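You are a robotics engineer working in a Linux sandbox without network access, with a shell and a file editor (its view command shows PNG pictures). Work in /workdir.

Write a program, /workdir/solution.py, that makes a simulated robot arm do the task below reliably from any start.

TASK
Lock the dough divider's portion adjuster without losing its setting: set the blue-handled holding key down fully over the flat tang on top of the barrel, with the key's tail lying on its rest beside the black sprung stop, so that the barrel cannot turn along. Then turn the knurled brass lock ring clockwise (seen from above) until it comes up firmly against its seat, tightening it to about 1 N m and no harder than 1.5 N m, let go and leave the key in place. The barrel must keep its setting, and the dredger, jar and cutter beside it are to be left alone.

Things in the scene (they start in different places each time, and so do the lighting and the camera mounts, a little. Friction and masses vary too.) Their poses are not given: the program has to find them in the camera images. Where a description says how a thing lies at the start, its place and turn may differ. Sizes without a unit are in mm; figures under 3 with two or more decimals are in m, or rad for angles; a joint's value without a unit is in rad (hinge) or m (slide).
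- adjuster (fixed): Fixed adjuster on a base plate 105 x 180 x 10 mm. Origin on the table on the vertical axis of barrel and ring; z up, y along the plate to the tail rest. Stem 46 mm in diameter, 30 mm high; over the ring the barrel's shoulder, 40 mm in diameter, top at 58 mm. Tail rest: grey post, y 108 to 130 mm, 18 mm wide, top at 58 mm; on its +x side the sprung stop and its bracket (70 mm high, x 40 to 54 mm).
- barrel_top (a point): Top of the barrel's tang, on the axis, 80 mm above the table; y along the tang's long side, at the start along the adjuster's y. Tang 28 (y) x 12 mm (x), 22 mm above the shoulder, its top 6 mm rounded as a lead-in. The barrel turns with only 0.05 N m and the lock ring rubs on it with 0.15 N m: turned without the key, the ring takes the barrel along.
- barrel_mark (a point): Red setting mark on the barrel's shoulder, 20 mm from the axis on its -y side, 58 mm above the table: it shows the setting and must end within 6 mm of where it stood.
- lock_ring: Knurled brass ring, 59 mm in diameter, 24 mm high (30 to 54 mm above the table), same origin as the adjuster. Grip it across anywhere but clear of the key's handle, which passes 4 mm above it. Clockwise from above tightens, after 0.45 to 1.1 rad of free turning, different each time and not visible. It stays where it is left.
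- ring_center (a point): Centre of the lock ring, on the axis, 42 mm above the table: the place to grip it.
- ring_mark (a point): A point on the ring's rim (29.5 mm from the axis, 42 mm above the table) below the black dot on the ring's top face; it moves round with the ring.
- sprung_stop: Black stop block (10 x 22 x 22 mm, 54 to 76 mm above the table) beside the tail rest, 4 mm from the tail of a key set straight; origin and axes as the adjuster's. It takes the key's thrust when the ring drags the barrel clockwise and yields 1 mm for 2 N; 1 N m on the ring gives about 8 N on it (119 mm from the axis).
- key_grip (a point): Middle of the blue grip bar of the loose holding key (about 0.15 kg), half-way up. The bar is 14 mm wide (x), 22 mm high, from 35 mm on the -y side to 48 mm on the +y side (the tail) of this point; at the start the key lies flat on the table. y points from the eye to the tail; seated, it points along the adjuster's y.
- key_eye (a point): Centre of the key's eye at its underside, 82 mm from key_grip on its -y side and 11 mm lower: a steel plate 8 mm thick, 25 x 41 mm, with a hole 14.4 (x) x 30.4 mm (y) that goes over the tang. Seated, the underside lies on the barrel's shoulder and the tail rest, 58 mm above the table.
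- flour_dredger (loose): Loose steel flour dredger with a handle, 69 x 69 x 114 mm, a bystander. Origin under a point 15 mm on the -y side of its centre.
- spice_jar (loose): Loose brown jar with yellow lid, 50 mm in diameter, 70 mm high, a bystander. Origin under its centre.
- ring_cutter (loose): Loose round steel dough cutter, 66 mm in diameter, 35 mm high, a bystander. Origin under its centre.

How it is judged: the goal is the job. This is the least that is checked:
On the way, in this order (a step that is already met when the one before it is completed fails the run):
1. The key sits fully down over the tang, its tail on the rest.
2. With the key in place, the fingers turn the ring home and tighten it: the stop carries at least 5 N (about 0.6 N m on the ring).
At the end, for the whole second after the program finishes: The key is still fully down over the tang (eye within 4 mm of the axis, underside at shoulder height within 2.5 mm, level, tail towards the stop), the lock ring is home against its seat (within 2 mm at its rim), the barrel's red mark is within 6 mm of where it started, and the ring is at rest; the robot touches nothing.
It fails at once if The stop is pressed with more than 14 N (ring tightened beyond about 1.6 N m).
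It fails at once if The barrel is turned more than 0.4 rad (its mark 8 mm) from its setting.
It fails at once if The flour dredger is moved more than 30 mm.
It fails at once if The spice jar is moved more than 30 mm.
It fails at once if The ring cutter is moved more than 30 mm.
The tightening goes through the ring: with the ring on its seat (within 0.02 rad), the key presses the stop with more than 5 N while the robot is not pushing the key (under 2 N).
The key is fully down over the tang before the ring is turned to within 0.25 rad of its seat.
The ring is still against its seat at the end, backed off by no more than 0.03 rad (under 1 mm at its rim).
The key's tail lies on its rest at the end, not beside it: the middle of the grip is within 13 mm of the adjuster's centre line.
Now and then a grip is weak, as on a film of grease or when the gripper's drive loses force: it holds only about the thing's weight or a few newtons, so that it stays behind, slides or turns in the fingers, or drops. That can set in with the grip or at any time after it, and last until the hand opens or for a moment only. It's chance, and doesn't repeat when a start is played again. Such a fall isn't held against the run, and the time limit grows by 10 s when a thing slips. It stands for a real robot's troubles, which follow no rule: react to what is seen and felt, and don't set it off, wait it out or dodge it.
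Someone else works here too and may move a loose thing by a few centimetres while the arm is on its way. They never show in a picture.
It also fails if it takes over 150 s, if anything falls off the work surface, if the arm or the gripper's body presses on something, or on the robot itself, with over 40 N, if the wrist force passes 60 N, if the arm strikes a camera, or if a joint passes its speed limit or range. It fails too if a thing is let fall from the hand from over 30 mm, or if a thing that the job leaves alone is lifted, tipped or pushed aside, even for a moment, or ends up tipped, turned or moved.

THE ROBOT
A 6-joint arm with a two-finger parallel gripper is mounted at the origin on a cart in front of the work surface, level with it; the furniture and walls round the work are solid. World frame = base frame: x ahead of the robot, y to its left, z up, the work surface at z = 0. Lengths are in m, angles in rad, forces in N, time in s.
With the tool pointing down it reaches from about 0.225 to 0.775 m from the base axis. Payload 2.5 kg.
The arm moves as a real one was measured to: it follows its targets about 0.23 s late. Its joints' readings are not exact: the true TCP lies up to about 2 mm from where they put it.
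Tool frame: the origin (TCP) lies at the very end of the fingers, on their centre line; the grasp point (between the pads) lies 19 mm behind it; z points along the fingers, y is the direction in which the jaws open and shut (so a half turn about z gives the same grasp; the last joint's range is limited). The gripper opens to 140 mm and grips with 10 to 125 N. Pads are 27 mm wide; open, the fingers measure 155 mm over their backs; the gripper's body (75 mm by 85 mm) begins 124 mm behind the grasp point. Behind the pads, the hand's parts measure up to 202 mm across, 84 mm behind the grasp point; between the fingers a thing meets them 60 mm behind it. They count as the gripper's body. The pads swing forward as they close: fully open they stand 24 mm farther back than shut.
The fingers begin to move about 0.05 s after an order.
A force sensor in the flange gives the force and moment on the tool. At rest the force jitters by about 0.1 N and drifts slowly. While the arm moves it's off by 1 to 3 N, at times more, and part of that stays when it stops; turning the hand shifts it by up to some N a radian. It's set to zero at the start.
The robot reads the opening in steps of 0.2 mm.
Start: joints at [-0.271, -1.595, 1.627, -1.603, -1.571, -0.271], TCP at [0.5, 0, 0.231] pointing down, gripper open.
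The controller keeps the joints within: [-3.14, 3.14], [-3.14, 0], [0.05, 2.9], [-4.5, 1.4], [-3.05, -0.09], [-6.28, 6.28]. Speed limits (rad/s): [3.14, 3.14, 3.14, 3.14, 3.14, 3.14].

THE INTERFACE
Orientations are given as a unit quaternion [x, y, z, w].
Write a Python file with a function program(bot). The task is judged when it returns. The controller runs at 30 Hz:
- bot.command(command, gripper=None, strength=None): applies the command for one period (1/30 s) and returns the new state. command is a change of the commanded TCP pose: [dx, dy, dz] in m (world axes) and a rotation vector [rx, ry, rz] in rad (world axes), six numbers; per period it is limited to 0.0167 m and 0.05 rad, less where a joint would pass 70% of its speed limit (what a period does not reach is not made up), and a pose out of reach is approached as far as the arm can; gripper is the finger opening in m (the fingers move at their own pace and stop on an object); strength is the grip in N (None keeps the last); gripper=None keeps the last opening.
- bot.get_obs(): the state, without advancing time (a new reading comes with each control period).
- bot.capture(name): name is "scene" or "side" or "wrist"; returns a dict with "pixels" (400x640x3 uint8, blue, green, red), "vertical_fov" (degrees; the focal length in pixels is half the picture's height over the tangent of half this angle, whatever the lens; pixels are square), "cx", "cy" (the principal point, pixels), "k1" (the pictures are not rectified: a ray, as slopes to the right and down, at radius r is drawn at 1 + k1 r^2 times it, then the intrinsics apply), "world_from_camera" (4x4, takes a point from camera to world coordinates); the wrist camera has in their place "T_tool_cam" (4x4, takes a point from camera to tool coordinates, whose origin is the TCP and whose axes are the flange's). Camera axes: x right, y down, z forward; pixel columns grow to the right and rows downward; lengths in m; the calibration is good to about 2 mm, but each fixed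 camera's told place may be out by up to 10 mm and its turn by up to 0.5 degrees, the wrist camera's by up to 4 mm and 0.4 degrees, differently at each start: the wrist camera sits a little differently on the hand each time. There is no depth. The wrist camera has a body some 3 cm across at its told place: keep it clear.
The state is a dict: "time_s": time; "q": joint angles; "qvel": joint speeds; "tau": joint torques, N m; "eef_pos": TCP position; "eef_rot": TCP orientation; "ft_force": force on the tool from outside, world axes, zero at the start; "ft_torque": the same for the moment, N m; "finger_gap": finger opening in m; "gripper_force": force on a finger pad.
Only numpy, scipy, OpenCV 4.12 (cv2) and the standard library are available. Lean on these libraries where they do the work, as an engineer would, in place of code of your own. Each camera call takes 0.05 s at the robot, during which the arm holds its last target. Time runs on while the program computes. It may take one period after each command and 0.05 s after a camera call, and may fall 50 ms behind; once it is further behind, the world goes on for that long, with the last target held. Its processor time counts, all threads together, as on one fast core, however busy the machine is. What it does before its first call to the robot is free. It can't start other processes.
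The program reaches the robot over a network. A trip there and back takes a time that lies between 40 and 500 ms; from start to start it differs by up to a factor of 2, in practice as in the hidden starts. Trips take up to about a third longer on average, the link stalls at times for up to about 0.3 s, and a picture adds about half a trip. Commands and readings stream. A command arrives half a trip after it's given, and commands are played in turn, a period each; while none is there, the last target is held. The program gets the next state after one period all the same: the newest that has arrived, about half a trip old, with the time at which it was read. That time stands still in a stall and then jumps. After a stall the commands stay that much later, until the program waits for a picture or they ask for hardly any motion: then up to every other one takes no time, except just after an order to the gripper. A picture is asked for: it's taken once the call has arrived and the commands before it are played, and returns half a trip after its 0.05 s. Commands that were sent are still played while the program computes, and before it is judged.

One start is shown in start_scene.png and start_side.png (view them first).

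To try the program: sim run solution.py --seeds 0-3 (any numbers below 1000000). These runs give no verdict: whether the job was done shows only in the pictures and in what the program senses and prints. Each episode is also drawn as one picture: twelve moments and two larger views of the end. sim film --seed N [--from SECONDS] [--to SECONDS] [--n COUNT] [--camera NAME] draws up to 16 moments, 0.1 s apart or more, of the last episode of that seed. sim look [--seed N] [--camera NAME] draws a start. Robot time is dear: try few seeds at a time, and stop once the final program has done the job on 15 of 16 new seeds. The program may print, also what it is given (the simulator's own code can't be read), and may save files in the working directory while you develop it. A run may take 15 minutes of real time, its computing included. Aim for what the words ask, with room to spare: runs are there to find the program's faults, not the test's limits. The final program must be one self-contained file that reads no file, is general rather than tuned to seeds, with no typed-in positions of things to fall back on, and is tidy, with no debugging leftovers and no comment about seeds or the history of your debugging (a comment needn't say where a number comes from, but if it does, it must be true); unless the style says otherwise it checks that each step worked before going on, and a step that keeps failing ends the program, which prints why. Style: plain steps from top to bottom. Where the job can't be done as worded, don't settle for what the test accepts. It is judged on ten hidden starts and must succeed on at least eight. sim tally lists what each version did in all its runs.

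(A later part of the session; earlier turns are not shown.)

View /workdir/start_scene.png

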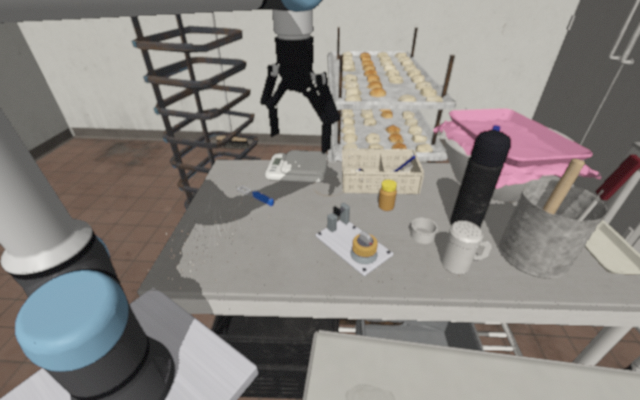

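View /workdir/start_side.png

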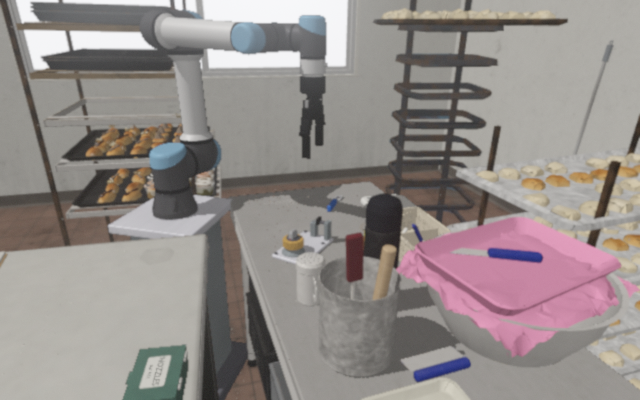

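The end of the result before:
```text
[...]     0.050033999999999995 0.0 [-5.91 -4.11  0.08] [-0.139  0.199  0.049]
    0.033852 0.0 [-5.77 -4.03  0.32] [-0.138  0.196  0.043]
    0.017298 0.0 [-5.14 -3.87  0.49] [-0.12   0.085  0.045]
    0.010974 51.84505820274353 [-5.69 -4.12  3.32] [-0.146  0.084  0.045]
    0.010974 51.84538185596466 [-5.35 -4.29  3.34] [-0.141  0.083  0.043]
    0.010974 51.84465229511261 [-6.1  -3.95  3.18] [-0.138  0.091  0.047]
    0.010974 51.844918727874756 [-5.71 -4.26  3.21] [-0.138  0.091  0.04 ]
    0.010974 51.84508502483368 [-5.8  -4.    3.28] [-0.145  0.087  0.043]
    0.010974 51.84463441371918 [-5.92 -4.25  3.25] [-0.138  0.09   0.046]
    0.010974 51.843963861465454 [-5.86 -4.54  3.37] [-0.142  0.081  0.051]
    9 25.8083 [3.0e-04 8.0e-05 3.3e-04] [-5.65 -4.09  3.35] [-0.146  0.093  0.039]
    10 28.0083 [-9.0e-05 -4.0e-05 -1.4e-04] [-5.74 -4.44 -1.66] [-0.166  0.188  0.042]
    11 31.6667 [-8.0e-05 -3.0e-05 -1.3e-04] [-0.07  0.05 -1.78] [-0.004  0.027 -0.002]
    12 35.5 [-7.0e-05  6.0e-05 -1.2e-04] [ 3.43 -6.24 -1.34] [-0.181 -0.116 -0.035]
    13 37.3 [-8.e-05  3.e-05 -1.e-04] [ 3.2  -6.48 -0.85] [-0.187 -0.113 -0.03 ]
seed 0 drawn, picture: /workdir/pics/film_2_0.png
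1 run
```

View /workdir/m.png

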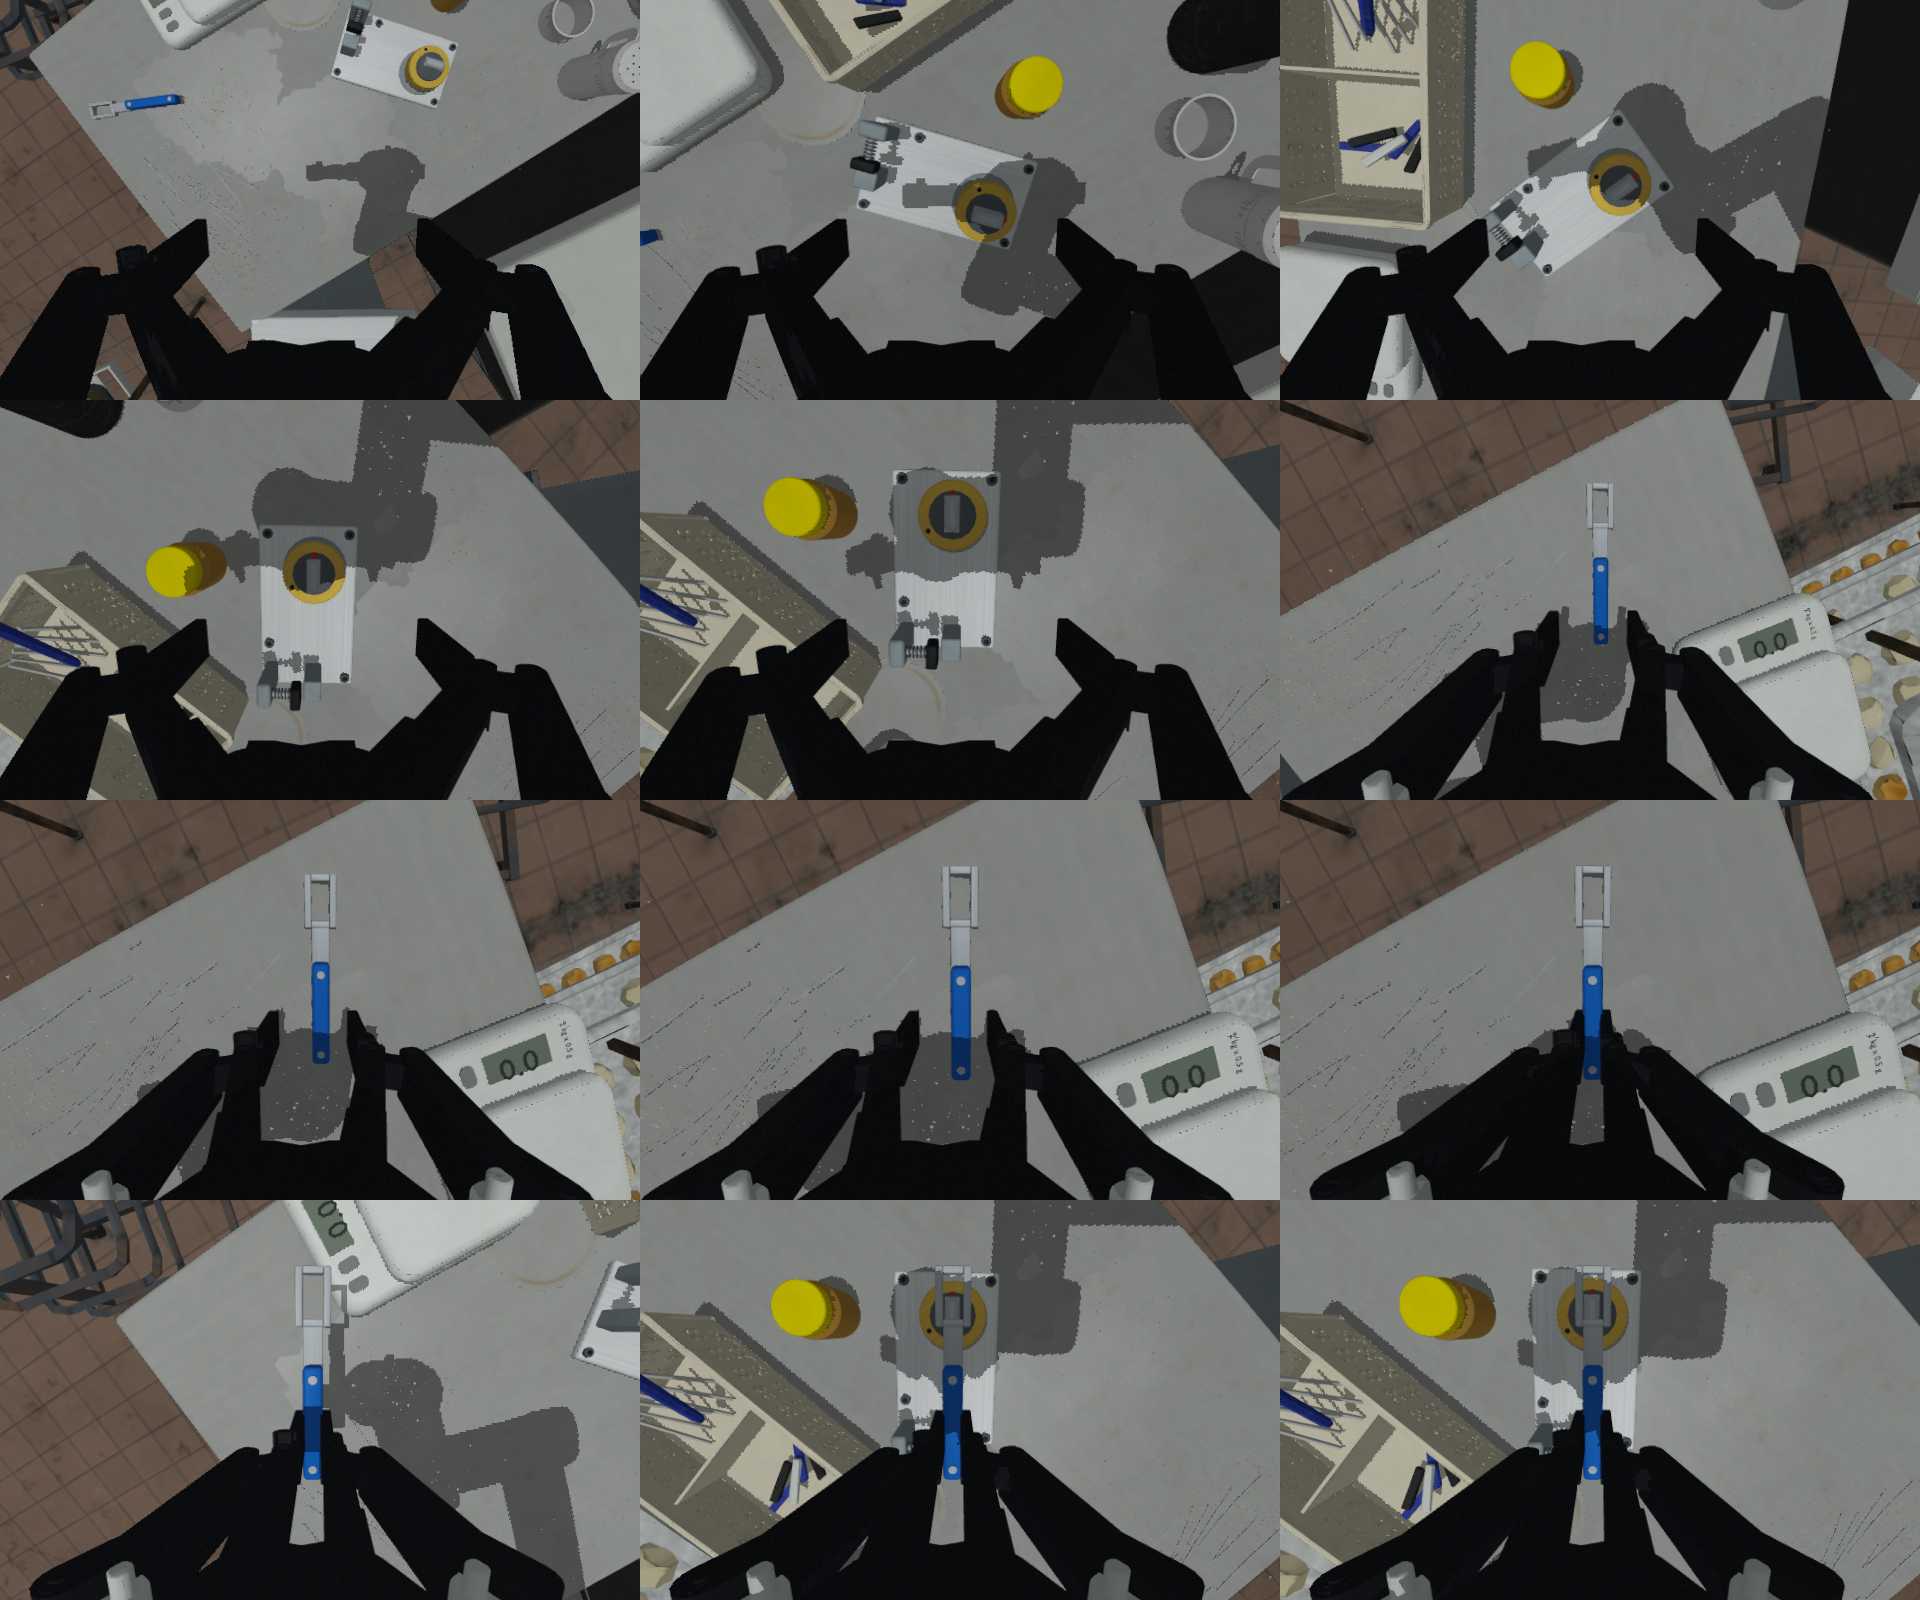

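```bash
cd /workdir; python3 -c "
import cv2,numpy as np,pickle
s=pickle.load(open('d/p1.pkl','rb'))
z=lambda i,x,y:cv2.resize(s[i]['pixels'][y:y+240,x:x+150],None,fx=4,fy=4,interpolation=cv2.INTER_CUBIC)
cv2.imwrite('m.png',np.clip(np.hstack([z(5,240,55),z(10,240,55),z(13,240,55)])*1.4,0,255).astype('uint8'))
"
```

View /workdir/m.png

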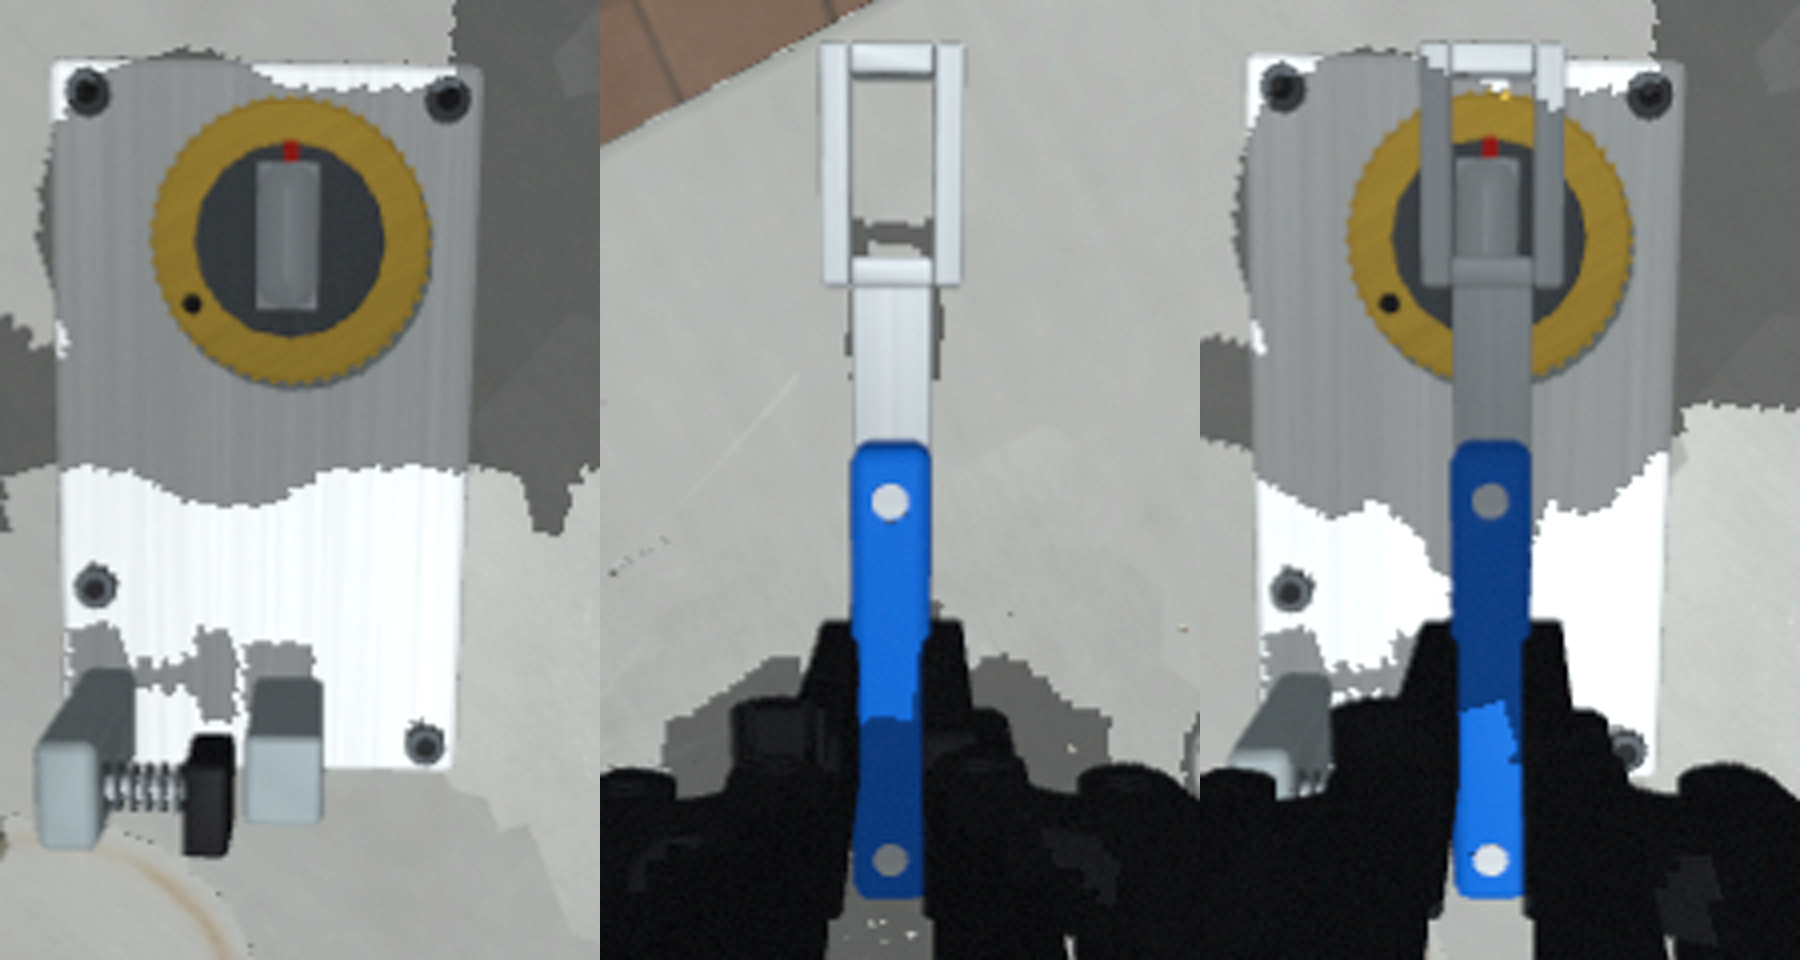

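```bash
cd /workdir; cat > meas.py <<'E'
import cv2,numpy as np,pickle
from scipy.spatial.transform import Rotation as R
from scipy.optimize import least_squares
S=pickle.load(open('d/p1.pkl','rb'))
def cam(c,m):
    T=np.eye(4);T[:3,:3]=R.from_quat(c['obs']['eef_rot']).as_matrix();T[:3,3]=c['obs']['eef_pos']
    D=np.eye(4);D[:3,:3]=R.from_rotvec(m[3:]).as_matrix();D[:3,3]=m[:3]
    return T@c['T_tool_cam']@D
def proj(c,m,P):
    T=cam(c,m);p=(np.atleast_2d(P)-T[:3,3])@T[:3,:3];x=p[:,:2]/p[:,2:]
    f=200/np.tan(np.radians(c['vertical_fov']/2))
    return x*(1+c['k1']*(x*x).sum(1,keepdims=True))*f+[c['cx'],c['cy']]
def bp(c,m,uv,z):
    f=200/np.tan(np.radians(c['vertical_fov']/2)); d=(np.array(uv)-[c['cx'],c['cy']])/f; x=d.copy()
    for i in range(5): x=d/(1+c['k1']*x@x)
    T=cam(c,m); r=T[:3,:3]@np.r_[x,1]; return T[:3,3]+r*(z-T[2,3])/r[2]
def dark(c,uv,sg=1,s=1.5):
    g=c['pixels'][...,2].astype('f4'); g=cv2.GaussianBlur(g,(0,0),s)*sg
    x,y=np.round(uv).astype(int); w=g[y-5:y+6,x-5:x+6]; j,i=np.unravel_index(w.argmin(),w.shape); x+=i-5;y+=j-5
    q=lambda a,b,c:(a-c)/(2*(a-2*b+c))
    return np.array([x+q(*g[y,x-1:x+2]),y+q(*g[y-1:y+2,x])])
m=np.zeros(6)
P=np.array([bp(S[5],m,uv,.013) for uv in [(262,78),(352,80),(264,201),(346,241)]]+[bp(S[5],m,(288,131),.054)])
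K=np.array([bp(S[8],m,uv,.022) for uv in [(321,181),(321,271)]])
obs=[]
for i in (0,1,2,3,4,5):
    for j in range(5): obs.append((i,j,dark(S[i],proj(S[i],m,P[j])[0],s=1.2)))
for i in (6,7,8):
    for j in range(2): obs.append((i,5+j,dark(S[i],proj(S[i],m,K[j])[0],-1)))
def un(x):
    Q=np.c_[x[6:20].reshape(7,2),[x[20]]*4+[.0542]+[.0222]*2]; return x[:6],Q
def res(x):
    m,Q=un(x); return np.r_[np.concatenate([proj(S[i],m,Q[j])[0]-uv for i,j,uv in obs])/.3,m[:3]/.0025,m[3:]/.004]
r=least_squares(res,np.r_[m,np.r_[P,K][:,:2].ravel(),.013],loss='soft_l1',x_scale=.001)
m,Q=un(r.x); print(m*1e3,Q*1e3); print(np.round(r.fun[:-6].reshape(-1,2)*.3,2).T)
print('sd',np.sqrt(np.diag(np.linalg.inv(r.jac.T@r.jac)))*1e3)
for i in (2,3,4,5):
    h=cv2.cvtColor(S[i]['pixels'],cv2.COLOR_BGR2HSV); mk=cv2.inRange(h,(12,110,40),(28,255,255))
    cs,_=cv2.findContours(mk,cv2.RETR_CCOMP,cv2.CHAIN_APPROX_NONE)
    for c in cs:
        if len(c)>100:
            for z in (.054,.058):
                p=np.array([bp(S[i],m,u,z)[:2] for u in c[:,0]]); 
                rr=least_squares(lambda x:np.linalg.norm(p-x[:2],axis=1)-x[2],np.r_[p.mean(0),.02],loss='cauchy',f_scale=.0005).x
                if np.linalg.norm(rr[:2]-Q[4,:2])<.04: print(i,z,rr*1e3); 
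                if i==5 and z==.058 and rr[2]<.022 and np.linalg.norm(rr[:2]-Q[4,:2])<.04: C=rr[:2]
y=(Q[2]-Q[0]+Q[3]-Q[1])[:2]; y/=np.linalg.norm(y); x=np.array([y[1],-y[0]])
print((Q[:5,:2]-C)@np.c_[x,y]*1e3)
y=(Q[6]-Q[5])[:2]; print(np.linalg.norm(y)); y/=np.linalg.norm(y); x=np.array([y[1],-y[0]])
# plan view of key
gx,gy=np.meshgrid(np.arange(-30,30,.2),np.arange(-100,100,.2))
ims=[]
for z in (.022,.008):
  W=np.c_[Q[5,:2]+(gx.reshape(-1,1)*x+gy.reshape(-1,1)*y)/1e3,np.full(gx.size,z)]
  uv=proj(S[8],m,W).reshape(*gx.shape,2).astype('f4'); im=cv2.remap(S[8]['pixels'],uv,None,cv2.INTER_CUBIC); ims.append(im)
  pr=im[:,140:160].astype(float).mean(1); d=np.abs(np.gradient(pr,axis=0)).sum(1)
  print(z,[(round(gy[k,0],1),round(d[k])) for k in range(1,999) if d[k]>8 and d[k]>=d[k-1] and d[k]>d[k+1]])
cv2.imwrite('m.png',np.hstack(ims))
for i in (9,10,11,12,13):
    c=S[i]; Rm=R.from_quat(c['obs']['eef_rot']); print(i,[ (dark(c,uv,-1).round(2), (Rm.inv().apply(bp(c,m,dark(c,uv,-1),c['obs']['eef_pos'][2]+.0162)-c['obs']['eef_pos'])*1e3).round(2)) for uv in [(312,180),(312,270)]])
E
python3 meas.py
```

```text
[-2.20607712 -2.07161683 -0.06757876  0.77225801  4.1769417   9.17853381] [[ 618.43971596 -183.01225261   12.57197535]
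 [ 535.91667365 -158.45799971   12.57197535]
 [ 653.0693602   -66.93876498   12.57197535]
 [ 582.22713676   -3.03893297   12.57197535]
 [ 604.31261346 -127.79029118   54.2       ]
 [ 536.4670025   322.80955581   22.2       ]
 [ 543.64712412  258.37928841   22.2       ]]
[[ 0.11  0.12 -0.04 -0.14 -4.65  0.41  0.33  0.16  0.01 -4.1  -0.05 -0.22
   0.05 -0.04  0.34 -0.15 -0.21 -0.03  0.01  0.23  0.25 -0.01  0.09 -0.12
  -0.08 -0.33 -0.04  0.18  0.    0.11  0.01  0.01  0.02 -0.   -0.02 -0.01]
 [ 0.19  0.2   0.06  0.11 -6.01  0.07  0.23 -0.08  0.08 -5.    0.   -0.03
  -0.15 -0.07  0.26  0.03 -0.04 -0.06 -0.01  0.03  0.15  0.04 -0.04 -0.03
   0.1  -0.04 -0.03  0.13 -0.07 -0.27  0.07  0.02 -0.01  0.   -0.04 -0.02]]
sd [0.6620703  0.59950542 1.17116363 1.70450562 1.92184    1.61263983
 0.2487734  0.24221198 0.2327038  0.24990611 0.22153807 0.22416974
 0.23970978 0.27177852 0.2209797  0.23121325 0.27962173 0.27919811
 0.25649065 0.43932382 1.10363343]
2 0.054 [ 583.12437007 -133.53668107   29.58224632]
2 0.058 [ 584.15880181 -133.21290178   29.17242795]
2 0.054 [ 580.5992952  -134.45820919   20.42716571]
2 0.058 [ 581.66726428 -134.11991756   20.14488223]
3 0.054 [ 582.02745127 -135.12255453   29.01287722]
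3 0.058 [ 582.63572473 -135.50234568   28.61185207]
3 0.054 [ 580.61420785 -134.29063285   20.36307543]
3 0.058 [ 581.24291692 -134.6816383    20.08120783]
4 0.054 [ 580.54784135 -135.2360788    28.7502432 ]
4 0.058 [ 580.3323171  -135.70738814   28.35269119]
4 0.054 [ 580.98476986 -134.28664073   20.23236658]
4 0.058 [ 580.76342195 -134.7714497    19.95268848]
5 0.054 [ 580.9195325  -134.20910902   28.67159743]
5 0.058 [ 580.88251986 -133.98585853   28.24584169]
5 0.054 [ 581.01707034 -134.59749271   20.17257163]
5 0.058 [ 580.97914141 -134.36799774   19.87279064]
[[ 49.79697835 -35.91405192]
 [-36.30157972 -35.960388  ]
 [ 49.82059287  85.21507849]
 [-36.32519425 126.2115724 ]
 [ 20.48161423  12.9699892 ]]
0.06482911000637134
0.022 [(np.float64(-72.8), 26), (np.float64(-68.6), 50), (np.float64(-66.2), 37), (np.float64(-40.8), 10), (np.float64(-39.8), 35), (np.float64(-36.2), 29), (np.float64(-35.2), 23), (np.float64(-10.4), 52), (np.float64(-9.0), 12), (np.float64(-8.6), 14), (np.float64(-2.8), 35), (np.float64(2.8), 38), (np.float64(39.8), 21), (np.float64(62.0), 19), (np.float64(67.8), 18), (np.float64(72.2), 23), (np.float64(92.0), 8), (np.float64(93.0), 12)]
0.008 [(np.float64(-75.6), 25), (np.float64(-71.2), 48), (np.float64(-68.4), 36), (np.float64(-41.4), 9), (np.float64(-40.4), 33), (np.float64(-36.6), 28), (np.float64(-35.6), 22), (np.float64(-9.0), 50), (np.float64(-7.0), 13), (np.float64(-1.0), 33), (np.float64(5.2), 36), (np.float64(44.6), 20), (np.float64(68.2), 18), (np.float64(74.6), 17), (np.float64(79.2), 21)]
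9 [(array([312.04, 180.08]), array([ 37.55,   0.38, -16.19])), (array([312.16, 269.69]), array([-27.16,  -0.43, -16.2 ]))]
10 [(array([312.05, 180.06]), array([ 37.57,   0.38, -16.2 ])), (array([312.17, 269.7 ]), array([-27.17,  -0.42, -16.2 ]))]
11 [(array([312.02, 180.05]), array([ 37.58,   0.36, -16.21])), (array([312.21, 269.7 ]), array([-27.17,  -0.39, -16.19]))]
12 [(array([312.11, 180.  ]), array([ 37.61,   0.42, -16.2 ])), (array([312.24, 269.67]), array([-27.14,  -0.37, -16.2 ]))]
13 [(array([312.1 , 179.97]), array([ 37.63,   0.42, -16.2 ])), (array([312.25, 269.67]), array([-27.14,  -0.36, -16.2 ]))]
```

```bash
cd /workdir; cat > solution.py <<'E'
"""Lock the dough divider's portion adjuster: seat the holding key, then tighten the lock ring.

Everything is measured with the wrist camera: the adjuster by its brass ring and the four screws
of its base plate, the key by the two rivets on its blue bar. Lengths in m, angles in rad.
"""
import cv2
import numpy as np
from scipy.optimize import least_squares
from scipy.spatial.transform import Rotation

RATE = 30
UP = np.array([0.0, 0.0, 1.0])

# Adjuster, in its own frame.
SCREWS = np.array([[0.0498, -0.036, 0.0125], [-0.0362, -0.036, 0.0125],
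                   [0.0498, 0.085, 0.0125], [-0.0362, 0.126, 0.0125]])
RING_MIDDLE, RING_TOP, RING_DIAMETER = 0.042, 0.054, 0.059
SHOULDER, TANG_TOP = 0.058, 0.080

# Key: distances from the centre of the eye towards the tail, and the bar's section.
RIVETS = np.array([0.056, 0.121])
RIVET_SPACING = RIVETS[1] - RIVETS[0]
KEY_GRIP = 0.080
BAR_WIDTH, BAR_HEIGHT = 0.014, 0.022

# Hand.
PAD_CENTRE = 0.019          # behind the TCP
TIP_CLEARANCE = 0.004       # fingertips above the underside of the key
TRAVEL_HEIGHT = 0.125
KEY_OPENING, KEY_STRENGTH = 0.050, 60
RING_OPENING, RING_STRENGTH = 0.080, 45

# Tightening.
TORQUE = 1.0


class Failure(Exception):
    """A step did not work; the message says why."""


def wrap(angle, about=0.0):
    return about + (angle - about + np.pi) % (2 * np.pi) - np.pi


def heading(vector):
    return np.arctan2(vector[1], vector[0])


def direction(angle):
    return np.array([np.cos(angle), np.sin(angle), 0.0])


def unit(vector):
    return vector / np.linalg.norm(vector)


# ---------------------------------------------------------------------------------------- arm

def tool_rotation(yaw, pitch):
    """Fingers down, tool x (the camera's side) heading along yaw and dipped by pitch."""
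    return Rotation.from_euler("ZYX", [yaw, pitch, np.pi])


class Arm:
    """Keeps the commanded pose (x, y, z, yaw, pitch) and the newest state."""

    def __init__(self, bot):
        self.bot = bot
        self.state = bot.get_obs()
        self.pose = np.r_[self.state["eef_pos"], self.measured_yaw(0.0), 0.0]
        self.mount = np.zeros(6)    # correction to the wrist camera's told place and turn

    @property
    def position(self):
        return self.pose[:3].copy()

    @property
    def yaw(self):
        return self.pose[3]

    def measured_yaw(self, about):
        return wrap(heading(Rotation.from_quat(self.state["eef_rot"]).apply([1, 0, 0])), about)

    def step(self, pose, **grip):
        turn = tool_rotation(*pose[3:]) * tool_rotation(*self.pose[3:]).inv()
        self.state = self.bot.command(np.r_[pose[:3] - self.pose[:3], turn.as_rotvec()], **grip)
        self.pose = np.array(pose)

    def hold(self, seconds):
        """Stay put; returns the mean force and moment over that time."""
        readings = []
        for _ in range(round(seconds * RATE)):
            self.step(self.pose)
            readings.append(np.r_[self.state["ft_force"], self.state["ft_torque"]])
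        return np.mean(readings, axis=0)

    def settle(self):
        """Wait until the readings show the arm at its target, or held short of it by a contact."""
        for tick in range(3 * RATE):
            self.step(self.pose)
            there = (np.linalg.norm(self.state["eef_pos"] - self.position) < 0.0004
                     and abs(self.measured_yaw(self.yaw) - self.yaw) < 0.002)
            if np.abs(self.state["qvel"]).max() < 0.012 and (there or tick > 1.3 * RATE):
                return

    def move(self, position, yaw=None, pitch=0.0, speed=0.22, stop=None, settle=True):
        """Smooth straight move. Returns False if stop(state) cut it short."""
        start = self.pose
        change = np.r_[position, self.yaw if yaw is None else yaw, pitch] - start
        seconds = max(np.linalg.norm(change[:3]) / speed, np.linalg.norm(change[3:]) / 1.3)
        ticks = int(seconds * RATE) + 10
        ramp = np.minimum(np.minimum(np.arange(ticks) + 1, ticks - np.arange(ticks)), 10)
        for share in np.cumsum(ramp) / ramp.sum():
            self.step(start + share * change)
            if stop and stop(self.state):
                return False
        if settle:
            self.settle()
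        return not (stop and stop(self.state))

    def rise(self, height, **options):
        self.move(np.r_[self.pose[:2], max(height, self.pose[2])], pitch=self.pose[4], **options)

    def lower(self, distance, speed, limit, rest):
        """Go down until the upward force exceeds its value at rest by limit. True on contact."""
        def pressed(state):
            return state["ft_force"][2] - rest[2] > limit

        if self.move(self.position - distance * UP, pitch=self.pose[4], speed=speed, stop=pressed):
            return False
        # The commands run ahead of the readings: return to the height at which it was felt.
        self.move(np.r_[self.pose[:2], self.state["eef_pos"][2]], pitch=self.pose[4])
        return True

    def open(self, opening, wait=True):
        self.step(self.pose, gripper=opening)
        for _ in range(3 * RATE if wait else 0):
            self.step(self.pose)
            if abs(self.state["finger_gap"] - opening) < 0.002:
                return

    def close(self, strength):
        """Shut the fingers and return the opening at which they stop."""
        before = self.state["finger_gap"]
        self.step(self.pose, gripper=0.0, strength=strength)
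        history = []
        for _ in range(3 * RATE):
            self.step(self.pose)
            now, gap = self.state["time_s"], self.state["finger_gap"]
            history.append((now, gap))
            earlier = [g for t, g in history if t < now - 0.25]
            if earlier and gap < before - 0.003 and abs(earlier[-1] - gap) < 0.0003:
                break
        return self.state["finger_gap"]

    def look(self):
        picture = self.bot.capture("wrist")
        self.step(self.pose)
        return View(picture, self.state, self.mount)


# ------------------------------------------------------------------------------------- vision

class View:
    """A wrist picture together with the pose from which it was taken."""

    def __init__(self, picture, state, mount):
        self.pixels = picture["pixels"]
        self.focal = self.pixels.shape[0] / 2 / np.tan(np.radians(picture["vertical_fov"]) / 2)
        self.centre = np.array([picture["cx"], picture["cy"]])
        self.k1 = picture["k1"]
        self.tool_from_camera = np.asarray(picture["T_tool_cam"])
        self.tcp = np.array(state["eef_pos"])
        self.tool_axes = Rotation.from_quat(state["eef_rot"]).as_matrix()
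        self.set_mount(mount)

    def set_mount(self, mount):
        told = self.tool_from_camera
        self.origin = self.tcp + self.tool_axes @ (told[:3, 3] + mount[:3])
        self.axes = self.tool_axes @ told[:3, :3] @ Rotation.from_rotvec(mount[3:]).as_matrix()

    def project(self, points):
        local = (points - self.origin) @ self.axes
        slopes = local[..., :2] / local[..., 2:]
        stretch = 1 + self.k1 * np.minimum((slopes ** 2).sum(-1, keepdims=True), 2.0)
        return slopes * stretch * self.focal + self.centre

    def rays(self, pixels):
        drawn = slopes = (pixels - self.centre) / self.focal
        for _ in range(5):
            slopes = drawn / (1 + self.k1 * (slopes ** 2).sum(-1, keepdims=True))
        return np.concatenate([slopes, np.ones_like(slopes[..., :1])], -1) @ self.axes.T

    def on_plane(self, pixels, height):
        rays = self.rays(pixels)
        return self.origin + rays * (height - self.origin[2]) / rays[..., 2:]

    def sample(self, points):
        """Colours at a 2-D array of world points."""
        return cv2.remap(self.pixels, self.project(points).astype(np.float32), None,
                         cv2.INTER_LINEAR, borderMode=cv2.BORDER_REPLICATE)

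    def plan(self, centre, reach, cell):
        """The picture redrawn on a level square about centre, and each cell's world point."""
        offsets = np.arange(-round(reach / cell), round(reach / cell) + 1) * cell
        x, y = np.meshgrid(offsets, offsets)
        points = centre + np.dstack([x, y, np.zeros_like(x)])
        return self.sample(points), points


def brightness(image):
    """Log brightness: contrasts are the same in light and in shadow."""
    return np.log(image.astype(np.float32).mean(-1) + 5)


def blueness(image):
    blue, _, red = cv2.split(image.astype(np.float32))
    return (blue - red) / (blue + red + 20)


def dips(values, size):
    """Response to spots, under size cells across, that are lower than all around them."""
    disc = cv2.getStructuringElement(cv2.MORPH_ELLIPSE, (int(size) | 1,) * 2)
    return cv2.GaussianBlur(cv2.morphologyEx(values, cv2.MORPH_BLACKHAT, disc), (0, 0), size / 7)


def peak(values):
    return np.unravel_index(np.argmax(values), values.shape)


def find_spot(view, point, reach, measure, size, least):
    """Pixel of the dip in measure(colour) within reach of a world point, or None."""
    cell = 0.00025
    image, points = view.plan(point, reach + size, cell)
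    distance = np.linalg.norm(points - point, axis=-1)
    response = dips(measure(image), size / cell) * (distance < reach)
    best = peak(response)
    if response[best] < least or distance[best] > reach - 2 * cell:
        return None
    weight = np.maximum(response - 0.85 * response[best], 0)
    return view.project(np.tensordot(weight, points, 2) / weight.sum())


# The adjuster's pose is (x, y, yaw), yaw being the heading from the tail rest to the axis: the
# tool's yaw when it holds the key in its seat.

def on_adjuster(adjuster, points):
    turn = Rotation.from_euler("z", adjuster[2] + np.pi / 2)
    return turn.apply(points) + [adjuster[0], adjuster[1], 0.0]


def find_adjuster(view):
    """Rough pose from a distant view: a brass annulus with the pattern of screws about it."""
    cell = 0.002
    image, points = view.plan(np.r_[view.origin[:2], RING_TOP], 0.4, cell)
    brass = cv2.inRange(cv2.cvtColor(image, cv2.COLOR_BGR2HSV), (12, 90, 35), (28, 255, 255))
    radius = np.hypot(*np.mgrid[-23:24, -23:24]) * cell
    bands = [(radius >= inner) & (radius < outer)
             for inner, outer in ((0.021, 0.029), (0.0, 0.016), (0.038, 0.046))]
    kernel = sum(sign * band / band.sum() for sign, band in zip((1, -1, -1), bands))
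    score = cv2.filter2D(brass.astype(np.float32) / 255, -1, kernel)
    if score.max() < 0.5:
        return None
    centre = points[peak(score)][:2]

    cell, reach = 0.001, 0.14
    image, _ = view.plan(np.r_[centre, SCREWS[0, 2]], reach, cell)
    response = cv2.dilate(dips(brightness(image), 0.014 / cell), np.ones((7, 7)))
    yaws = np.arange(-np.pi, np.pi, 0.01)
    cells = np.array([on_adjuster([reach, reach, yaw], SCREWS) for yaw in yaws]) / cell
    cells = cells.round().astype(int)
    score = np.minimum(response[cells[..., 1], cells[..., 0]], 0.4).sum(1)
    if score.max() < 0.9:
        return None
    best = yaws[score > score.max() - 0.01]
    return np.r_[centre, np.median(wrap(best, yaws[score.argmax()]))]


def find_screws(view, adjuster, reach):
    """(point on the adjuster, pixel) for each screw that can be seen."""
    pixels = [find_spot(view, point, reach, brightness, 0.013, 0.35)
              for point in on_adjuster(adjuster, SCREWS)]
    return [(screw, pixel) for screw, pixel in zip(SCREWS, pixels) if pixel is not None]


def fit_adjuster(sightings, adjuster, mount, calibrate):
    """Fit the adjuster's pose to (view, screws) pairs, and the camera's mount if calibrate.

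    Returns the pose, the mount and each screw's miss in pixels.
    """
    def misses(values):
        rows = []
        for view, screws in sightings:
            view.set_mount(values[3:] if calibrate else mount)
            model, seen = map(np.array, zip(*screws))
            rows.append(view.project(on_adjuster(values[:3], model)) - seen)
        return np.vstack(rows)

    def residuals(values):
        prior = values[3:] / np.repeat([0.004, 0.008], 3) if calibrate else []
        return np.r_[misses(values).ravel() / 0.3, prior]

    start = np.r_[adjuster, mount] if calibrate else adjuster
    values = least_squares(residuals, start, loss="soft_l1", x_scale=0.001).x
    return values[:3], values[3:] if calibrate else mount, np.linalg.norm(misses(values), axis=1)


# The key's pose is the pair of its rivets' world points, the one nearer the eye first.

def along_key(rivets, distance):
    """Point on the top of the bar, or in line with it, at a distance from the eye's centre."""
    return rivets.mean(0) + unit(rivets[1] - rivets[0]) * (distance - RIVETS.mean())


def key_axes(rivets):
    """Unit vectors across the key, towards its tail and out of its top."""
    along = unit(rivets[1] - rivets[0])
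    across = unit(np.cross(along, UP))
    return across, along, np.cross(across, along)


def key_eye(rivets):
    return along_key(rivets, 0.0) - BAR_HEIGHT * key_axes(rivets)[2]


def find_rivets(view, expected, reach):
    """Pixels of the two rivets near their expected world points, or None."""
    pixels = [find_spot(view, point, reach, blueness, 0.008, 0.08) for point in expected]
    return None if any(pixel is None for pixel in pixels) else np.array(pixels)


def eye_evidence(view, rivets):
    """How clearly the long edges of the neck and of the eye show where this pose puts them."""
    across, along, top = key_axes(rivets)
    x, y = np.meshgrid(np.arange(-0.016, 0.0161, 0.001), np.arange(-0.014, 0.042, 0.001))
    points = key_eye(rivets) + 0.008 * top + x[..., None] * across + y[..., None] * along
    slope = np.gradient(brightness(view.sample(points)), axis=1)
    return sum(np.abs(np.median(part, axis=0)).sum() for part in (slope[:28], slope[36:]))


def find_key(view):
    """Rivets of the key, taken to lie on the table, or None."""
    hsv = cv2.cvtColor(view.pixels, cv2.COLOR_BGR2HSV)
    blue = cv2.inRange(hsv, (98, 90, 35), (117, 255, 255))
    blue = cv2.morphologyEx(blue, cv2.MORPH_CLOSE, np.ones((5, 5)))
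    contours, _ = cv2.findContours(blue, cv2.RETR_EXTERNAL, cv2.CHAIN_APPROX_NONE)
    for contour in sorted(contours, key=cv2.contourArea, reverse=True)[:6]:
        outline = view.on_plane(contour[:, 0].astype(float), BAR_HEIGHT)
        centre, size, degrees = cv2.minAreaRect(outline[:, :2].astype(np.float32))
        if not (0.068 < max(size) < 0.115 and 0.009 < min(size) < 0.034):
            continue
        axis = direction(np.radians(degrees) + (size[1] > size[0]) * np.pi / 2)
        ends = np.outer([-1, 1], axis * max(size) * 0.38)
        pixels = find_rivets(view, np.r_[centre, BAR_HEIGHT] + ends, 0.011)
        if pixels is not None:
            rivets = view.on_plane(pixels, BAR_HEIGHT)
            return max(rivets, rivets[::-1], key=lambda pair: eye_evidence(view, pair))
    return None


def triangulate(views, pixels):
    """World points closest to the rays through matching pixels of several views."""
    points = []
    for seen in zip(*pixels):
        rays = [unit(view.rays(pixel)) for view, pixel in zip(views, seen)]
        rejections = [np.eye(3) - np.outer(ray, ray) for ray in rays]
        points.append(np.linalg.solve(
            sum(rejections), sum(r @ view.origin for r, view in zip(rejections, views))))
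    return np.array(points)


# -------------------------------------------------------------------------------------- steps

def survey(arm, home, find, name):
    """Look over the table from high above until find(view) has a result."""
    arm.rise(TRAVEL_HEIGHT, settle=False)
    arm.open(0.14, wait=False)
    for offset in ([-0.04, 0.05, 0.12], [-0.12, 0.12, 0.12], [0.04, 0.05, 0.12], [-0.10, -0.05, 0.12]):
        arm.move(home + offset, 0.0)
        view = arm.look()
        found = find(view)
        if found is not None:
            return found, view
    raise Failure(f"the {name} is not to be seen")


def measure_adjuster(arm, adjuster):
    """View the screws with the hand turned three ways: that also calibrates the camera's mount."""
    sightings = []
    side = -np.sign(adjuster[2])
    for turn, y, height in ((1.7, 0.035, 0.15), (0.0, 0.03, 0.17), (0.0, KEY_GRIP, 0.10)):
        arm.move(on_adjuster(adjuster, [0.0, y, height]), adjuster[2] + side * turn)
        view = arm.look()
        screws = find_screws(view, adjuster, 0.012)
        if len(screws) < 3:
            raise Failure("the adjuster's screws are not to be seen")
        sightings.append((view, screws))
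        adjuster, arm.mount, misses = fit_adjuster(sightings, adjuster, arm.mount, True)
    print("adj", adjuster, arm.mount * 1e3, misses.round(2))
    if np.sort(misses)[-3] > 1.0:
        raise Failure("the views of the adjuster do not agree")
    return adjuster


def program(bot):
    arm = Arm(bot)
    home = arm.position
    adjuster, view = survey(arm, home, find_adjuster, "adjuster")
    adjuster = measure_adjuster(arm, adjuster)
    view.set_mount(arm.mount)
    key = find_key(view)
    print("key", key)
    arm.rise(TRAVEL_HEIGHT, settle=False)
    arm.open(KEY_OPENING, wait=False)
    for h in (TRAVEL_HEIGHT, 0.04):
        yaw = wrap(heading(key[0] - key[1]), adjuster[2])
        arm.move(np.r_[along_key(key, KEY_GRIP)[:2], h], yaw)
        key = find_key(arm.look())
        print("key", key, np.linalg.norm(key[0] - key[1]))
    arm.move(np.r_[along_key(key, KEY_GRIP)[:2], 0.03], wrap(heading(key[0] - key[1]), arm.yaw))
    print(arm.lower(0.03 - TIP_CLEARANCE, 0.04, 6, arm.hold(0.2)))
    print("gap", arm.close(KEY_STRENGTH))
    view = arm.look()
    pix = find_rivets(view, key, 0.008)
    held = (view.on_plane(pix, BAR_HEIGHT) - view.tcp) @ view.tool_axes
    print("held", held * 1e3)
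    arm.rise(0.10, settle=False)
    arm.move(on_adjuster(adjuster, [0, KEY_GRIP, 0.10]), adjuster[2])
    view = arm.look()
    exp = view.tcp + held @ view.tool_axes.T
    pix2 = find_rivets(view, exp, 0.008)
    print("slip", pix2 - pix)
    key = view.on_plane(pix2, exp[0, 2])
    screws = find_screws(view, adjuster, 0.005)
    local, _, misses = fit_adjuster([(view, screws)], adjuster, arm.mount, False)
    print("local", (local - adjuster) * 1e3, misses)
    turn = wrap(local[2] - heading(key[0] - key[1]))
    pos = np.r_[local[:2], TANG_TOP + 0.004] - Rotation.from_euler("z", turn).apply(key_eye(key) - view.tcp)
    arm.move(pos, arm.yaw + turn)
    rest = arm.hold(0.2)
    print("t", arm.state["time_s"], arm.lower(0.0235, 0.015, 4, rest))
    print("t", arm.state["time_s"], arm.lower(0.005, 0.002, 3, rest), arm.position - pos, arm.hold(0.2) - rest)
    arm.look()
    arm.open(0.04)
    arm.rise(TRAVEL_HEIGHT)
    exp = on_adjuster(adjuster, [[0, r, 0.08] for r in RIVETS])
    v1 = arm.look()
    arm.open(RING_OPENING, wait=False)
    arm.move(np.r_[adjuster[:2], 0.11], adjuster[2] + 0.68)
    v2 = arm.look()
    pp = [find_rivets(v, exp, 0.008) for v in (v1, v2)]
    print(pp)
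    if pp[1] is not None:
        print((triangulate([v1, v2], pp) - exp) * 1e3)
    arm.move(np.r_[adjuster[:2], 0.085])
    print(arm.lower(0.085 - 0.023, 0.04, 8, arm.hold(0.2)))
    rest = arm.hold(0.3)
    print("ring", arm.state["time_s"], arm.close(10), arm.hold(0.2) - rest)
    y0 = arm.yaw
    for i in range(900):
        tq = arm.state["ft_torque"][2] - rest[5]
        my = arm.measured_yaw(arm.yaw)
        p = arm.pose.copy(); p[3] = max(p[3] - 0.005, min(p[3], my - (1.0 - tq) / 20), y0 - 1.4)
        arm.step(p)
        if tq > 0.4 and i > 0:
            n = locals().get("n", 0) + 1
            if n > 100: break
    arm.look()
    arm.step(arm.pose, strength=RING_STRENGTH)
    arm.hold(1.5)
    for i in range(120):
        tq = arm.state["ft_torque"][2] - rest[5]
        my = arm.measured_yaw(arm.yaw)
        p = arm.pose.copy(); p[3] = max(p[3] - 0.005, min(p[3], my - (1.0 - tq) / 20), y0 - 1.5)
        arm.step(p)
    arm.look()
    arm.move(arm.position, arm.yaw + 0.05)
    arm.open(RING_OPENING)
    arm.rise(TRAVEL_HEIGHT)
    arm.move(on_adjuster(adjuster, [0, KEY_GRIP, TRAVEL_HEIGHT]), adjuster[2])
    arm.look()
E
cat > wrap.txt <<'E'

_program = program
def program(bot):
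    import pickle, time, os, traceback
    class B:
        log=[]; pics=[]
        def get_obs(s): return bot.get_obs()
        def command(s,c,**k):
            o=bot.command(c,**k); s.log.append((np.array(c),k,o)); return o
        def capture(s,n):
            c=bot.capture(n); s.pics.append((len(s.log),c)); return c
    b=B(); np.set_printoptions(precision=4,suppress=True,linewidth=160)
    try: _program(b)
    except Exception: print(traceback.format_exc())
    fn='d/r_%s_%d.pkl'%(time.strftime('%H%M%S'),np.random.default_rng().integers(1000)); pickle.dump((b.log,b.pics),open(fn,'wb')); print(fn)
E
cat > dev.sh <<'E'
cat solution.py wrap.txt > dev.py; sim run dev.py --seeds $1
E
cat > t1.py <<'E'
import pickle,cv2,numpy as np,time
from solution import *
np.set_printoptions(precision=4,suppress=True)
S=pickle.load(open('d/p1.pkl','rb'))
V=[View(c,c['obs'],np.zeros(6)) for c in S]
for v in V[:2]:
    t=time.time();print(find_adjuster(v),find_key(v).ravel(),time.time()-t)
a=find_adjuster(V[1]); t=time.time(); s=[(v,find_screws(v,a,.012)) for v in V[2:6]]; print(fit_adjuster(s,a,np.zeros(6),True),time.time()-t)
for v in V[6:10]: print(find_key(v))
for i in range(1,13):
    c=dict(S[0]);c['pixels']=cv2.imread(f'd/w{i}.png');v=View(c,c['obs'],np.zeros(6));k=find_key(v)
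    print(i,find_adjuster(v),None if k is None else (v.project(k).round().ravel(),np.linalg.norm(k[0]-k[1]).round(4),eye_evidence(v,k),eye_evidence(v,k[::-1])))
E
python3 t1.py
```

```text
[ 0.5792 -0.1321 -1.8566] [0.5309 0.3252 0.022  0.5387 0.26   0.022 ] 0.12611937522888184
[ 0.5792 -0.1321 -1.8616] [0.5316 0.3257 0.022  0.5391 0.2608 0.022 ] 0.08188390731811523
(array([ 0.5811, -0.1344, -1.8567]), array([ 0.0014, -0.0013, -0.0001,  0.0031,  0.0015,  0.005 ]), array([0.0575, 0.1004, 0.0402, 0.1476, 0.1088, 0.1497, 0.0294, 0.0938,
       0.2097, 0.0968, 0.0427, 0.206 , 0.3095, 0.3279, 0.2478, 0.0624])) 0.41798853874206543
[[0.5375 0.3206 0.022 ]
 [0.5453 0.2561 0.022 ]]
[[0.5378 0.3206 0.022 ]
 [0.5455 0.2561 0.022 ]]
[[0.5379 0.3206 0.022 ]
 [0.5457 0.2562 0.022 ]]
[[0.5398 0.2558 0.022 ]
 [0.5327 0.3203 0.022 ]]
1 [ 0.5532 -0.2021 -1.2816] (array([112., 173.,  72., 187.]), np.float64(0.0653), np.float32(1.5914112), np.float32(0.20754194))
2 [ 0.5432 -0.0841 -1.8166] (array([162., 166., 198., 140.]), np.float64(0.0646), np.float32(4.70315), np.float32(0.08681679))
3 [ 0.5372 -0.2021 -1.5266] (array([131., 175., 169., 152.]), np.float64(0.0653), np.float32(1.8887632), np.float32(0.10252261))
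4 [ 0.5012 -0.1361 -1.8066] (array([ 85., 175.,  43., 155.]), np.float64(0.0645), np.float32(4.32016), np.float32(0.169958))
5 [ 0.4412 -0.0621 -1.6916] None
6 [ 0.4432 -0.1781 -1.6266] (array([235., 150., 267., 185.]), np.float64(0.0652), np.float32(2.5983913), np.float32(0.11182666))
7 [ 0.4652 -0.1321 -1.7066] (array([256., 220., 249., 261.]), np.float64(0.0652), np.float32(2.4909983), np.float32(0.053649068))
8 [ 0.4212 -0.1301 -1.3566] (array([197., 204., 158., 221.]), np.float64(0.0649), np.float32(1.728849), np.float32(0.6438697))
9 [ 0.5552 -0.1001 -1.3916] (array([183., 215., 142., 228.]), np.float64(0.0649), np.float32(2.04509), np.float32(1.5148687))
10 [ 0.5252 -0.1281 -1.7666] None
11 [ 0.5852 -0.2141 -1.8466] (array([152., 176., 196., 190.]), np.float64(0.0643), np.float32(2.7979956), np.float32(0.39345825))
12 [ 0.4352 -0.0261 -1.7616] (array([100., 160.,  55., 154.]), np.float64(0.0656), np.float32(1.9457899), np.float32(0.05890894))
```

```bash
cd /workdir; python3 - <<'E'
s=open('solution.py').read()
a=s.index('    x, y = np.meshgrid(np.arange(-0.016'); b=s.index('def find_key')
s=s[:a]+'''    evidence = 0.0
    for first, last, edges in ((-0.013, 0.013, (0.0125, 0.0072)), (0.023, 0.041, (0.007,))):
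        for edge in np.r_[edges, np.negative(edges)]:
            x, y = np.meshgrid(edge + np.linspace(-0.003, 0.003, 7), np.linspace(first, last, 20))
            points = key_eye(rivets) + 0.008 * top + x[..., None] * across + y[..., None] * along
            slope = np.gradient(brightness(view.sample(points)), axis=1)
            evidence += min(np.abs(np.median(slope, axis=0)).max(), 0.05)
    return evidence


'''+s[b:]
open('solution.py','w').write(s)
E
sed -i 's/for v in V\[6:10\]: print(find_key(v))/for v in V[6:10]: k=find_key(v);print(k.ravel(),eye_evidence(v,k),eye_evidence(v,k[::-1]))/' t1.py; python3 t1.py | tail -16; sh dev.sh 1
```

```text
[0.5375 0.3206 0.022  0.5453 0.2561 0.022 ] 0.3 0.028560162
[0.5378 0.3206 0.022  0.5455 0.2561 0.022 ] 0.3 0.030858397
[0.5379 0.3206 0.022  0.5457 0.2562 0.022 ] 0.3 0.074689746
[0.5327 0.3203 0.022  0.5398 0.2558 0.022 ] 0.3 0.18200865
1 [ 0.5532 -0.2021 -1.2816] (array([112., 173.,  72., 187.]), np.float64(0.0653), np.float32(0.23357965), np.float32(0.06890643))
2 [ 0.5432 -0.0841 -1.8166] (array([162., 166., 198., 140.]), np.float64(0.0646), np.float32(0.29421234), np.float32(0.01929593))
3 [ 0.5372 -0.2021 -1.5266] (array([131., 175., 169., 152.]), np.float64(0.0653), np.float32(0.26894736), np.float32(0.021009326))
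4 [ 0.5012 -0.1361 -1.8066] (array([ 85., 175.,  43., 155.]), np.float64(0.0645), np.float32(0.26813698), np.float32(0.05314362))
5 [ 0.4412 -0.0621 -1.6916] None
6 [ 0.4432 -0.1781 -1.6266] (array([235., 150., 267., 185.]), np.float64(0.0652), np.float32(0.2959653), np.float32(0.027304053))
7 [ 0.4652 -0.1321 -1.7066] (array([256., 220., 249., 261.]), np.float64(0.0652), np.float32(0.26321965), np.float32(0.012308121))
8 [ 0.4212 -0.1301 -1.3566] (array([197., 204., 158., 221.]), np.float64(0.0649), 0.3, np.float32(0.06999461))
9 [ 0.5552 -0.1001 -1.3916] (array([183., 215., 142., 228.]), np.float64(0.0649), 0.3, np.float32(0.060044814))
10 [ 0.5252 -0.1281 -1.7666] None
11 [ 0.5852 -0.2141 -1.8466] (array([152., 176., 196., 190.]), np.float64(0.0643), 0.3, np.float32(0.009812117))
12 [ 0.4352 -0.0261 -1.7616] (array([100., 160.,  55., 154.]), np.float64(0.0656), 0.3, np.float32(0.011865377))
seed 1: ran (92.22 s, 0.1 s of it while the program computed)
  peaks (forces smoothed over 0.04 s; joint_speed as a share of its limit): {'wrist_N': 19.52, 'joint_speed': 0.42}
  printed:
    adj [ 0.5521 -0.207  -1.2972] [ 1.3309  2.5349 -0.4174  1.432  -0.1189  4.4895] [0.1  0.08 0.08 0.12 0.11 0.08 0.05 0.08 0.01 0.05 0.08 0.07]
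    key [[0.5152 0.2876 0.022 ]
     [0.4943 0.3491 0.022 ]]
    key [[0.5163 0.2862 0.022 ]
     [0.4957 0.3479 0.022 ]] 0.06504344736815187
    key [[0.5161 0.2861 0.022 ]
     [0.4955 0.3477 0.022 ]] 0.06493828659024235
    False
    gap 0.010602
    held [[ 23.9529   0.2268 -17.678 ]
     [-40.954    0.0045 -17.6783]]
    slip [[-0.0253  0.0023]
     [-0.0543  0.0001]]
    local [ 0.065  -0.061  -0.2649] [0.0155 0.1172 0.0412 0.101 ]
    t 32.675 False
    t 35.3333 True [ 0.      0.     -0.0262] [ 1.1397 -0.6105  2.0896 -0.0327 -0.1565  0.0006]
    [array([[309.7483, 184.0357],
           [310.492 , 253.9022]]), array([[269.814 , 263.3477],
           [229.3275, 314.7541]])]
    [[ 0.0117 -0.2299  0.296 ]
     [-0.7268 -0.5419 -0.9162]]
    False
    ring 50.8333 0.058404 [-2.6234 -0.8948  2.5239 -0.3838  0.9237 -0.011 ]
    d/r_055445_414.pkl
seed 1 drawn, picture: /workdir/pics/film_3_1.png
1 run
```

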